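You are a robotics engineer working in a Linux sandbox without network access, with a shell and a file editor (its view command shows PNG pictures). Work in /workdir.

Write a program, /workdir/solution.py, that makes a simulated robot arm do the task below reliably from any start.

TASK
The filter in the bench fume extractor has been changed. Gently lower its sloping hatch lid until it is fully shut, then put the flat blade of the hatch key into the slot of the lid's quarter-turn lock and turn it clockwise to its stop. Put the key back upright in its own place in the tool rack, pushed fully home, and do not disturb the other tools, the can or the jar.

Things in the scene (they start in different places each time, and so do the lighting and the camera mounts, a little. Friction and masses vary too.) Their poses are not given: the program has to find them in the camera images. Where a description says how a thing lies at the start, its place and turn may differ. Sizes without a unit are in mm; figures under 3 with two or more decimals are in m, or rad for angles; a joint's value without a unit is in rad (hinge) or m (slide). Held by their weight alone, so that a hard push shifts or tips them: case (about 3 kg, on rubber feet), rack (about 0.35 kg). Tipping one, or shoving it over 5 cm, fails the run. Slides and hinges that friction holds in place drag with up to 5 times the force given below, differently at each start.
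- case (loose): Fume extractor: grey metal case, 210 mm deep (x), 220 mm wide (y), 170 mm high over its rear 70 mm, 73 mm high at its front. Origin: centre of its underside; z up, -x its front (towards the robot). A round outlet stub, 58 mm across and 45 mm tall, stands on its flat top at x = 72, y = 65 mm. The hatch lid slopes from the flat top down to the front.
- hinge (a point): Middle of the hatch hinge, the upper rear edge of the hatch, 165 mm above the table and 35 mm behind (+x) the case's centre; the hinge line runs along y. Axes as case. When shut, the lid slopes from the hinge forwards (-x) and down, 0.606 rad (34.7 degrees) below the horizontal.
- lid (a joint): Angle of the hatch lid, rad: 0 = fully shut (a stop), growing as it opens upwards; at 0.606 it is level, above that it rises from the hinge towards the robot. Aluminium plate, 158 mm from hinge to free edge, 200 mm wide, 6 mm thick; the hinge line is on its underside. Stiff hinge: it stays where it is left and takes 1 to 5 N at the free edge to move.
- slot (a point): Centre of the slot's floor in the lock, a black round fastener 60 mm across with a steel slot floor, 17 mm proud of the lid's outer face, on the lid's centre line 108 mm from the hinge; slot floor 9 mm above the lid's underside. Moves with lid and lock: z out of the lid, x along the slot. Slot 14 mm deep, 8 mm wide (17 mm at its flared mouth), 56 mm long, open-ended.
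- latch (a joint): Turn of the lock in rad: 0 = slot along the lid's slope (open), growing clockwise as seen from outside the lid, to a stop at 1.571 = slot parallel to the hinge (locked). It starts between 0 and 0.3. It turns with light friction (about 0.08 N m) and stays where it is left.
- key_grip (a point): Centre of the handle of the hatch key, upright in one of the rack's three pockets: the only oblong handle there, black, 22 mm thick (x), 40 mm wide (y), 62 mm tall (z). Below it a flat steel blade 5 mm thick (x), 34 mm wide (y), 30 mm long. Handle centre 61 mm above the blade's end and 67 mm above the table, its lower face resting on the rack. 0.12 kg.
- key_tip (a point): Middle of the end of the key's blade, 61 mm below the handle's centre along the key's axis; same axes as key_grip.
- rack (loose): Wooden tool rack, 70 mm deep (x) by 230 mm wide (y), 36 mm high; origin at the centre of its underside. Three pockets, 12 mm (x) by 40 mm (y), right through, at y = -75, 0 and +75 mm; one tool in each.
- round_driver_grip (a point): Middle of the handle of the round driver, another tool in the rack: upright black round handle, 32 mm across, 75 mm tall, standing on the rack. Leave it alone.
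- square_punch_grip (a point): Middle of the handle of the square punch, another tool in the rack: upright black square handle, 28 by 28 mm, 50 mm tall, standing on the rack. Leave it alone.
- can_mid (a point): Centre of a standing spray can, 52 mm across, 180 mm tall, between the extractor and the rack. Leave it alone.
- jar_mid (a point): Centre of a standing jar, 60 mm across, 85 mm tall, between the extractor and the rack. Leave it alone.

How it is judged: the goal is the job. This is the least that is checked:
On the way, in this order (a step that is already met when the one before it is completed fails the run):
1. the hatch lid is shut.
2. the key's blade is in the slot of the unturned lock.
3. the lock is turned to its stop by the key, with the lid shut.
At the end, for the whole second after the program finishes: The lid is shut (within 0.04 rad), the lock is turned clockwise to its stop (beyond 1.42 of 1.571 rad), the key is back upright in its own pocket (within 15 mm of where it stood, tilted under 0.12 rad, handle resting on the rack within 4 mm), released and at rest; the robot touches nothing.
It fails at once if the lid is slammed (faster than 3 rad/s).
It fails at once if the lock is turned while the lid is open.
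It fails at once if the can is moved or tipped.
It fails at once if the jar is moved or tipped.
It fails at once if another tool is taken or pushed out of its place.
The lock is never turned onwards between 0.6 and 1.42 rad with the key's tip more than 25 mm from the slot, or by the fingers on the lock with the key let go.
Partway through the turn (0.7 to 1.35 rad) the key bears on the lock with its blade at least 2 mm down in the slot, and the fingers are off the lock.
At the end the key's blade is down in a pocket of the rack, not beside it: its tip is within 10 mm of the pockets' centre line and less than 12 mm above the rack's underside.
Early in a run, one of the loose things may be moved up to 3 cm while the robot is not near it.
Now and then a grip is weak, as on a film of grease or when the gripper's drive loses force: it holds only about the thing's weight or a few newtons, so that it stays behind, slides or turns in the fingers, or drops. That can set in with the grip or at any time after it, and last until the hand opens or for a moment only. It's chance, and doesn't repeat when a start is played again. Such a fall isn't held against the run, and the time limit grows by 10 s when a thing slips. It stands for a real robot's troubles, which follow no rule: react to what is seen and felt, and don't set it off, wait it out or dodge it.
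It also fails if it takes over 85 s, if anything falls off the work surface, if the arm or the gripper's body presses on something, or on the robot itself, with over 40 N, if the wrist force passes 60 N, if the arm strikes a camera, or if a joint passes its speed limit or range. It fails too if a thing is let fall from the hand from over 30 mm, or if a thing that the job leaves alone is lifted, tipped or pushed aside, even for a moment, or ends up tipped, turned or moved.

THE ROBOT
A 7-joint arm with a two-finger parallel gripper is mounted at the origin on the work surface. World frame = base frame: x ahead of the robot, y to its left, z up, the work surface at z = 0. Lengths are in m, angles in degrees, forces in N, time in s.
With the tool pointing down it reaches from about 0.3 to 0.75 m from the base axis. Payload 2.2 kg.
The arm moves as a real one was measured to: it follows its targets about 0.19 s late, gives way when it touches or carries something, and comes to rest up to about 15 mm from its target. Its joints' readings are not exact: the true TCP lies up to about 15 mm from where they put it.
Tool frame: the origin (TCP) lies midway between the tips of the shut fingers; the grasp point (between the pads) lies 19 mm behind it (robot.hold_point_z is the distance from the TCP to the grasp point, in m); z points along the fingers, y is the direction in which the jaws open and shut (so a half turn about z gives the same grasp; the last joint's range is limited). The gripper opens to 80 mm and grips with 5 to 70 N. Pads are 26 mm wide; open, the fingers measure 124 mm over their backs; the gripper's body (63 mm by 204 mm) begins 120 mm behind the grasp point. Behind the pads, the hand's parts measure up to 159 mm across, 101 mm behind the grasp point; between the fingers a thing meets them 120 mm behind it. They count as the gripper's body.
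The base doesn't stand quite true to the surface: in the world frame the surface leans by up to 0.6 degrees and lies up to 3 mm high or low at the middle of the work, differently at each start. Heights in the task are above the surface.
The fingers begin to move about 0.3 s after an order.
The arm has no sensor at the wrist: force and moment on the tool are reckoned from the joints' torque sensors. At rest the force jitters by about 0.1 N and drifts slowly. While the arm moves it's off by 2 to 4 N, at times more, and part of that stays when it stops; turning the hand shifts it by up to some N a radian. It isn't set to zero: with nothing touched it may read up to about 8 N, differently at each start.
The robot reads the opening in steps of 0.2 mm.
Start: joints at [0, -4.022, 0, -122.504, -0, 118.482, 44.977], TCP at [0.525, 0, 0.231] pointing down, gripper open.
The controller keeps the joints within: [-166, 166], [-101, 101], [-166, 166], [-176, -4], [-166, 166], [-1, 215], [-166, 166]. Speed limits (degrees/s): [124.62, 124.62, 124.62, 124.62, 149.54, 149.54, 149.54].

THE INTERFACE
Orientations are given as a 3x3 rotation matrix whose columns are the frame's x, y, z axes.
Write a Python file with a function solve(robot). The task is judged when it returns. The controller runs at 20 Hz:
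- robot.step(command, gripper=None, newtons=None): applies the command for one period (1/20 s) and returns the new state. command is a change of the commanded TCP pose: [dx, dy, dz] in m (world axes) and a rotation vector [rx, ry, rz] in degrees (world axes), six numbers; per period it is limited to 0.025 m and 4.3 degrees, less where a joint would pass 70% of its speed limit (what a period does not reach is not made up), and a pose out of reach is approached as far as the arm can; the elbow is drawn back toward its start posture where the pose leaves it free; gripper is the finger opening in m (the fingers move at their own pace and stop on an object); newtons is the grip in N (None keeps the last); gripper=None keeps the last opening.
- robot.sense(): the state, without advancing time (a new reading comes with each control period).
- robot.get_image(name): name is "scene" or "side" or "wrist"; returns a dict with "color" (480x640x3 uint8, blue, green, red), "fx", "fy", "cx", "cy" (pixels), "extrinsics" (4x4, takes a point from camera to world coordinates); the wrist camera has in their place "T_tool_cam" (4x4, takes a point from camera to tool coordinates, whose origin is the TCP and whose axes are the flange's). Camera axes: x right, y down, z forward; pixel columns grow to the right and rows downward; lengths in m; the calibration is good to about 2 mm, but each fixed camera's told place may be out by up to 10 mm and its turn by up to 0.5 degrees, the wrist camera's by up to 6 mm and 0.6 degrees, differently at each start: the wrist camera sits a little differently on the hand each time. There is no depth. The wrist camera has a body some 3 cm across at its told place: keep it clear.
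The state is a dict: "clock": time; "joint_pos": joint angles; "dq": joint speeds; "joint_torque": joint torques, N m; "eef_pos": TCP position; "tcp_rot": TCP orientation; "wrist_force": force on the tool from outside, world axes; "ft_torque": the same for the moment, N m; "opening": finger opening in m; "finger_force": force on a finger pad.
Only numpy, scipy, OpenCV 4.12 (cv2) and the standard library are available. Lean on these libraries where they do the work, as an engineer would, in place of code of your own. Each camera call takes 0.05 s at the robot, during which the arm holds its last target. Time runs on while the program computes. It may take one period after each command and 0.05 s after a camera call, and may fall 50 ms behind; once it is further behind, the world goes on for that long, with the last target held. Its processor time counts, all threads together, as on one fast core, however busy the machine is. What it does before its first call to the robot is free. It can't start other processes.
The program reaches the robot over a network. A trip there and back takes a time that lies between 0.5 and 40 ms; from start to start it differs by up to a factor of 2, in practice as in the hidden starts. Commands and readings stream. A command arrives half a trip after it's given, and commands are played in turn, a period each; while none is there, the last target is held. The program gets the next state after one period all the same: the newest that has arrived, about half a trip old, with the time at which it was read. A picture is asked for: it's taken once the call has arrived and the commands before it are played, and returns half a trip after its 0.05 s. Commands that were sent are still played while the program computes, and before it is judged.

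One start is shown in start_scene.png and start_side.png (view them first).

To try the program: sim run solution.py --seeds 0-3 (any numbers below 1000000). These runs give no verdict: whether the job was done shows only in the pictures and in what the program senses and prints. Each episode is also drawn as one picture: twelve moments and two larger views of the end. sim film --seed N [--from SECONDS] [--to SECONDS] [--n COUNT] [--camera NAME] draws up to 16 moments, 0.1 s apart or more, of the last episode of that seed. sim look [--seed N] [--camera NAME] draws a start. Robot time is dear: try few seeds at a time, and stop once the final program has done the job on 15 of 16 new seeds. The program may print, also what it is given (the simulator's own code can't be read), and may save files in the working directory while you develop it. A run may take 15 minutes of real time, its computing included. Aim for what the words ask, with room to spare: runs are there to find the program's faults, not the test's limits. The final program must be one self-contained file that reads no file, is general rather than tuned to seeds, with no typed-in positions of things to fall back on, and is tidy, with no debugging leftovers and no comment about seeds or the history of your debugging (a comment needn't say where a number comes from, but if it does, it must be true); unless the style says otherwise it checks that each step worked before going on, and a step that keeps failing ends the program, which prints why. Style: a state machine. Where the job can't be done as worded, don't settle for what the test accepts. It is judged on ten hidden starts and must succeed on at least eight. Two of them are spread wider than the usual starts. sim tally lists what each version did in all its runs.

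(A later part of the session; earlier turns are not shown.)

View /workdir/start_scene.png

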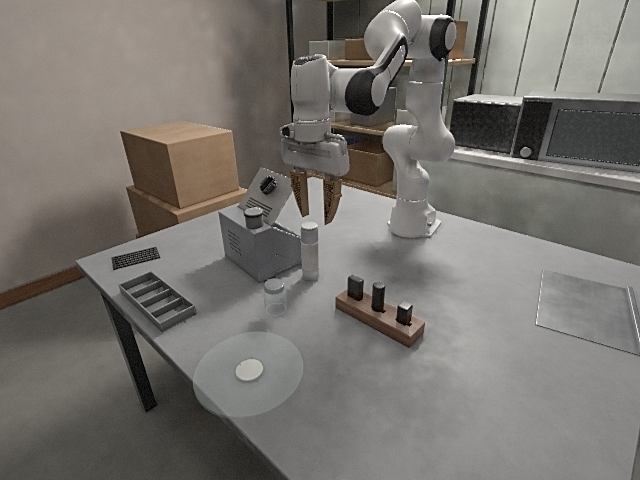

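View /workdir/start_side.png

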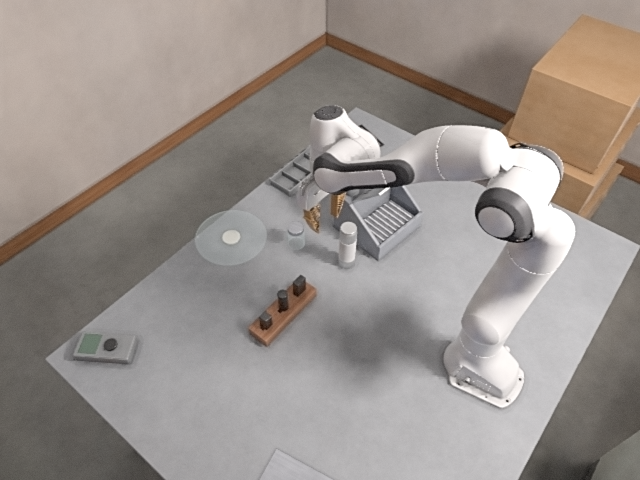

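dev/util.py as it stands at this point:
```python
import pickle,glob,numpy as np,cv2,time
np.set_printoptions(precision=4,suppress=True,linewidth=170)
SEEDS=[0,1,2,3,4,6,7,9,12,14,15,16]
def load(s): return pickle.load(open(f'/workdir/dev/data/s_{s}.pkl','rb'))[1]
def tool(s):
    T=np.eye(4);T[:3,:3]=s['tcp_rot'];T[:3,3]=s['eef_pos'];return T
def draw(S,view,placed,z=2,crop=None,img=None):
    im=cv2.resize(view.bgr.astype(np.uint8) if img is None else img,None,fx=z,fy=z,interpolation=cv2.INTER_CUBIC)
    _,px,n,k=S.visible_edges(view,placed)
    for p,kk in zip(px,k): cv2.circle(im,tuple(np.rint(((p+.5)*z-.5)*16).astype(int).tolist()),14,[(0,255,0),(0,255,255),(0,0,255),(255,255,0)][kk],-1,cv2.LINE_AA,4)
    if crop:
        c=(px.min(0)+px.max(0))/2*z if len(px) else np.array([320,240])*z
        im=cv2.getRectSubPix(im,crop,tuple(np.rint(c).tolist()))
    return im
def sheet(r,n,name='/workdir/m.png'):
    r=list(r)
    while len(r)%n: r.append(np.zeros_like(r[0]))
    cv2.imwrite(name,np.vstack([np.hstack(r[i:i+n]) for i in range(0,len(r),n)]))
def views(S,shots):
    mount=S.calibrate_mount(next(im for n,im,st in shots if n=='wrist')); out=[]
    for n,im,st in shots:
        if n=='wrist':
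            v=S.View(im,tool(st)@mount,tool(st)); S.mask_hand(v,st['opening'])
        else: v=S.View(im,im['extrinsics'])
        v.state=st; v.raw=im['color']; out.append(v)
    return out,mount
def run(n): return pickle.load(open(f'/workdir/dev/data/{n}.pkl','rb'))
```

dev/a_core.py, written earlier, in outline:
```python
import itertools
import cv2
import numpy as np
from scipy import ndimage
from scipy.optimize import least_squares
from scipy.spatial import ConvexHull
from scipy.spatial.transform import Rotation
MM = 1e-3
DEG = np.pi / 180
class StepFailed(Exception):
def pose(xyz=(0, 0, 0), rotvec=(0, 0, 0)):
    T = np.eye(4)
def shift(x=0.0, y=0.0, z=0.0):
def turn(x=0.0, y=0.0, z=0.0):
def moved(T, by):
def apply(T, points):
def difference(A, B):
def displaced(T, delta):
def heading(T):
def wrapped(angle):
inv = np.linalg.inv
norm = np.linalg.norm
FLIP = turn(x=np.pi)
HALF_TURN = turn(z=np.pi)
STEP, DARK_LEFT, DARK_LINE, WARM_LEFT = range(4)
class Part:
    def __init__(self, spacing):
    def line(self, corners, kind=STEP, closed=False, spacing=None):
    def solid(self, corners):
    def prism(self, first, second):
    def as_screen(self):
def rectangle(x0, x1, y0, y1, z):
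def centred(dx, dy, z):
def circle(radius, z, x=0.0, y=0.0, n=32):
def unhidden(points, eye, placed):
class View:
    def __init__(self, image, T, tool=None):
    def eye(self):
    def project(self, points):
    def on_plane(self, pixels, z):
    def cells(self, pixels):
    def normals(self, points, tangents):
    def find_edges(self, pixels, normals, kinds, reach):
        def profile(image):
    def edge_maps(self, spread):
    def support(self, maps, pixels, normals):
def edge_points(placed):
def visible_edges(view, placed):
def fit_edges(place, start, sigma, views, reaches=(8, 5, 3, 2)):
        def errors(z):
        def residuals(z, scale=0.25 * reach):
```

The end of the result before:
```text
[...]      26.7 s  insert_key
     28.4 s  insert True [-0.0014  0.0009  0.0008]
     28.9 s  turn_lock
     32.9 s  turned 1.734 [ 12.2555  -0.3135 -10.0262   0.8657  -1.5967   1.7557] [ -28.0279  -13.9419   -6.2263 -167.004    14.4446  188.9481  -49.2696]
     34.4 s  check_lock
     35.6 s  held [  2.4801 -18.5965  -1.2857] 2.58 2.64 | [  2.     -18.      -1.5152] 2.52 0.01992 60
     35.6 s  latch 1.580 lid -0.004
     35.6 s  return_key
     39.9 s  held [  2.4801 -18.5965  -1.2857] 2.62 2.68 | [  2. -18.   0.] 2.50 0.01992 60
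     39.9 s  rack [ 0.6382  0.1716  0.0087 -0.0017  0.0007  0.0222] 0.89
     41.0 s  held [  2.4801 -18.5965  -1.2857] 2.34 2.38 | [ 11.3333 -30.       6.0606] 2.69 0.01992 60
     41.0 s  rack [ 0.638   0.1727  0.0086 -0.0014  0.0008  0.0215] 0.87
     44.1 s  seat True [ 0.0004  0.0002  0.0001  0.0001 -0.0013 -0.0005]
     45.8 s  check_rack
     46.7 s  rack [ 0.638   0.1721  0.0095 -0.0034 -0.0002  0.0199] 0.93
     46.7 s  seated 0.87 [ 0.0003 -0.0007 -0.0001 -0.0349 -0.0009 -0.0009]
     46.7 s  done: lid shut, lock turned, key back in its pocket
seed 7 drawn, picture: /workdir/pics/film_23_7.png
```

```bash
cd /workdir; sim film --seed 12 --from 23 --to 25.1 --n 8 --camera side; sim film --seed 12 --from 23 --to 25.1 --n 8 --camera scene; cd dev; python3 - <<'E'
from util import *
from a_core import *
log,shots,_=run('c_12')
for tag,T,st in log[::3]:
    if st['clock']>22 or 9<st['clock']<13:
        e=difference(tool(st),T);print(tag,round(st['clock'],2),T[:3,3],T[:3,2].round(2),(e[:3]/MM).round(0),st['joint_pos'].round(0),st['wrist_force'].round(1))
E
```

```text
picture: /workdir/pics/part_0_12.png
picture: /workdir/pics/part_1_12.png
close_lid 9.02 [ 0.3303 -0.2045  0.1308] [ 0.27 -0.17 -0.95] [-5.  3.  2.] [ -30.  -35.   -3. -174.   -5.  159.   48.] [3.3 4.4 6.3]
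close_lid 9.17 [ 0.331  -0.205   0.1281] [ 0.27 -0.17 -0.95] [-5.  3.  1.] [ -30.  -34.   -3. -174.   -5.  159.   48.] [3.1 4.5 7.5]
close_lid 9.32 [ 0.3321 -0.2057  0.1245] [ 0.27 -0.18 -0.95] [-6.  3.  3.] [ -30.  -33.   -3. -174.   -5.  160.   49.] [1.7 4.8 7.4]
close_lid 9.47 [ 0.3333 -0.2065  0.1209] [ 0.28 -0.18 -0.94] [-6.  3.  4.] [ -30.  -32.   -3. -174.   -5.  160.   49.] [0.5 3.8 6.2]
close_lid 9.62 [ 0.3345 -0.2073  0.1173] [ 0.28 -0.18 -0.94] [-6.  3.  4.] [ -30.  -31.   -3. -174.   -5.  162.   49.] [0.7 6.5 6.4]
close_lid 9.77 [ 0.3359 -0.2082  0.1138] [ 0.28 -0.18 -0.94] [-6.  3.  4.] [ -30.  -30.   -3. -174.   -5.  163.   49.] [-0.8  5.2  6. ]
close_lid 9.92 [ 0.3373 -0.2091  0.1104] [ 0.28 -0.18 -0.94] [-6.  4.  3.] [ -30.  -29.   -3. -174.   -5.  164.   49.] [-0.8  5.8  6.1]
close_lid 10.07 [ 0.3389 -0.2101  0.107 ] [ 0.29 -0.19 -0.94] [-6.  4.  3.] [ -30.  -28.   -3. -174.   -5.  166.   49.] [-0.6  6.7  4.5]
close_lid 10.22 [ 0.3405 -0.2111  0.1036] [ 0.29 -0.19 -0.94] [-6.  4.  3.] [ -30.  -27.   -3. -174.   -5.  167.   49.] [-0.5  8.5  4.4]
close_lid 10.37 [ 0.3422 -0.2122  0.1004] [ 0.29 -0.19 -0.94] [-6.  4.  3.] [ -30.  -26.   -3. -174.   -6.  168.   49.] [-1.5  7.4  5.3]
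close_lid 10.52 [ 0.3439 -0.2133  0.0971] [ 0.29 -0.19 -0.94] [-6.  4.  4.] [ -30.  -24.   -3. -174.   -6.  169.   50.] [-6.  10.5 11.7]
close_lid 10.67 [ 0.3448 -0.2138  0.0957] [ 0.29 -0.19 -0.94] [-6.  4.  5.] [ -30.  -24.   -3. -174.   -6.  170.   50.] [-9.8 13.2 16.1]
close_lid 10.82 [ 0.3332 -0.2064  0.113 ] [ 0.29 -0.19 -0.94] [  6.  -3. -12.] [ -30.  -24.   -3. -174.   -6.  170.   50.] [-10.2  11.9  13.8]
close_lid 10.97 [ 0.3175 -0.186   0.1464] [ 0.29 -0.18 -0.94] [ 17. -23. -41.] [ -30.  -26.   -3. -174.   -7.  167.   50.] [ 1.   4.  -3.3]
close_lid 11.12 [ 0.3183 -0.1511  0.1786] [ 0.28 -0.18 -0.94] [  7. -52. -56.] [ -27.  -32.   -8. -174.  -15.  159.   57.] [-0.8  1.2 -3.4]
close_lid 11.27 [ 0.3208 -0.1239  0.2023] [ 0.28 -0.18 -0.94] [  7. -49. -48.] [ -20.  -41.   -9. -173.  -18.  149.   64.] [ 1.   5.5 -1.3]
check_lid 11.42 [ 0.3211 -0.1204  0.2053] [ 0.28 -0.18 -0.94] [ 11. -24. -19.] [ -15.  -49.   -8. -173.  -18.  142.   68.] [ 3.2  5.2 -0.8]
check_lid 11.57 [ 0.3211 -0.1204  0.2053] [ 0.28 -0.18 -0.94] [ 10. -15.  -5.] [ -13.  -53.   -7. -173.  -18.  139.   69.] [ 1.1  5.2 -0. ]
check_lid 11.72 [ 0.3211 -0.1204  0.2053] [ 0.28 -0.18 -0.94] [  5. -12.  -3.] [ -13.  -55.   -7. -174.  -18.  138.   70.] [ 0.3  3.  -0.5]
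check_lid 11.87 [ 0.3211 -0.1204  0.2053] [ 0.28 -0.18 -0.94] [ 1. -6. -3.] [ -12.  -57.   -8. -174.  -18.  136.   71.] [ 1.7  3.6 -0.8]
check_lid 12.02 [ 0.3211 -0.1204  0.2053] [ 0.28 -0.18 -0.94] [-1.  2. -1.] [ -10.  -58.   -8. -174.  -18.  134.   72.] [ 1.9  2.7 -0.9]
check_lid 12.17 [ 0.3211 -0.1204  0.2053] [ 0.28 -0.18 -0.94] [-1.  6.  1.] [  -9.  -59.   -9. -175.  -18.  134.   72.] [ 2.1  2.9 -1. ]
find_key 12.48 [ 0.3211 -0.1204  0.2053] [ 0.28 -0.18 -0.94] [-1.  6.  2.] [  -9.  -59.   -9. -175.  -18.  134.   72.] [ 0.8  3.2 -1.4]
find_key 12.63 [ 0.3211 -0.1204  0.2185] [ 0.28 -0.18 -0.94] [ -1.   5. -12.] [  -9.  -59.   -9. -175.  -18.  134.   72.] [ 0.5  4.8 -2.8]
find_key 12.78 [ 0.3215 -0.1196  0.2637] [ 0.27 -0.16 -0.95] [ -5.   2. -48.] [  -9.  -59.   -9. -173.  -18.  131.   70.] [ 1.1  4.1 -5. ]
find_key 12.93 [ 0.3347 -0.0988  0.2891] [ 0.25 -0.14 -0.96] [-17. -19. -35.] [  -6.  -60.  -10. -167.  -18.  123.   63.] [-0.1  2.5 -1.3]
aim_key 22.08 [0.5915 0.3214 0.1251] [ 0. -0. -1.] [ -3.  -2. -24.] [ 28.  28.   1. -98.  -1. 126.   8.] [ 2.3  2.3 -3.7]
aim_key 22.23 [0.5915 0.3214 0.1766] [ 0. -0. -1.] [ -3.  -3. -55.] [ 28.  27.   1. -96.  -1. 123.   8.] [ 2.1  2.5 -4. ]
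aim_key 22.38 [0.5915 0.3214 0.2289] [ 0. -0. -1.] [ -2.  -2. -58.] [ 28.  25.   1. -93.  -1. 116.   8.] [ 3.   2.8 -3.5]
aim_key 22.53 [0.5891 0.3172 0.2763] [ 0. -0. -1.] [ -0.   1. -44.] [ 28.  22.   1. -88.  -1. 109.   8.] [ 1.   3.  -1.6]
aim_key 22.68 [0.571  0.2841 0.29  ] [ 0.03 -0.04 -1.  ] [14. 30. -8.] [ 28.  19.   1. -85.  -1. 104.   6.] [1.4 3.1 0.3]
aim_key 22.83 [0.5465 0.2392 0.29  ] [ 0.08 -0.08 -0.99] [29. 52.  9.] [ 27.  15.   0. -88.  -2. 104.  -0.] [ 1.8  4.  -0.4]
aim_key 22.98 [0.5219 0.1944 0.29  ] [ 0.13 -0.12 -0.98] [36. 54.  8.] [ 27.   8.  -0. -98.  -6. 106.  -8.] [ 1.6  3.4 -0.6]
aim_key 23.13 [0.4974 0.1496 0.29  ] [ 0.18 -0.14 -0.97] [42. 53.  9.] [  26.    0.   -1. -108.   -9.  111.  -16.] [ 3.9  2.4 -1.8]
aim_key 23.28 [0.4728 0.1048 0.29  ] [ 0.24 -0.16 -0.96] [41. 49. 11.] [  25.   -9.   -2. -119.  -13.  115.  -24.] [ 3.8  3.  -1. ]
aim_key 23.43 [0.4483 0.06   0.29  ] [ 0.28 -0.19 -0.94] [34. 43.  8.] [  24.  -19.   -4. -131.  -17.  118.  -32.] [ 3.8  3.2 -1. ]
aim_key 23.58 [0.4237 0.0152 0.29  ] [ 0.31 -0.21 -0.93] [26. 39.  5.] [  22.  -28.   -5. -140.  -21.  120.  -38.] [ 1.8  1.6 -1.6]
aim_key 23.73 [ 0.3992 -0.0296  0.29  ] [ 0.34 -0.24 -0.91] [22. 37.  3.] [  19.  -37.   -7. -148.  -25.  121.  -44.] [ 4.5  2.3 -1.9]
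aim_key 23.88 [ 0.3746 -0.0744  0.29  ] [ 0.38 -0.26 -0.89] [20. 36.  2.] [  16.  -46.  -10. -155.  -28.  121.  -52.] [ 3.4  3.1 -0.6]
aim_key 24.03 [ 0.3524 -0.115   0.2857] [ 0.41 -0.28 -0.87] [15. 29.  5.] [  12.  -55.  -13. -160.  -33.  121.  -60.] [ 3.7  3.3 -0.3]
aim_key 24.18 [ 0.346  -0.1267  0.2515] [ 0.44 -0.29 -0.85] [-1.  1. 32.] [   8.  -64.  -18. -166.  -38.  122.  -68.] [2.9 2.1 0.6]
aim_key 24.33 [ 0.346  -0.1267  0.2097] [ 0.47 -0.3  -0.83] [-18. -23.  52.] [   8.  -71.  -25. -172.  -48.  122.  -68.] [3.1 0.4 0.6]
aim_key 24.48 [ 0.346  -0.1267  0.1976] [ 0.48 -0.31 -0.82] [-30. -28.  46.] [  17.  -79.  -33. -174.  -61.  112.  -64.] [ 2.5  1.6 -1.9]
aim_key 24.63 [ 0.346  -0.1267  0.1976] [ 0.48 -0.31 -0.82] [-26. -17.  40.] [  30.  -88.  -40. -174.  -70.  100.  -59.] [ 3.2  3.4 -0.3]
aim_key 24.78 [ 0.346  -0.1267  0.1976] [ 0.48 -0.31 -0.82] [-12.  -0.  37.] [  39.  -95.  -46. -174.  -76.   93.  -55.] [2.1 3.2 0.5]
aim_key 24.93 [ 0.346  -0.1267  0.1976] [ 0.48 -0.31 -0.82] [ 3. 10. 34.] [  43.  -98.  -50. -173.  -79.   92.  -54.] [ 2.4  4.9 -0.9]
```

View /workdir/pics/part_0_12.png

View /workdir/pics/part_1_12.png

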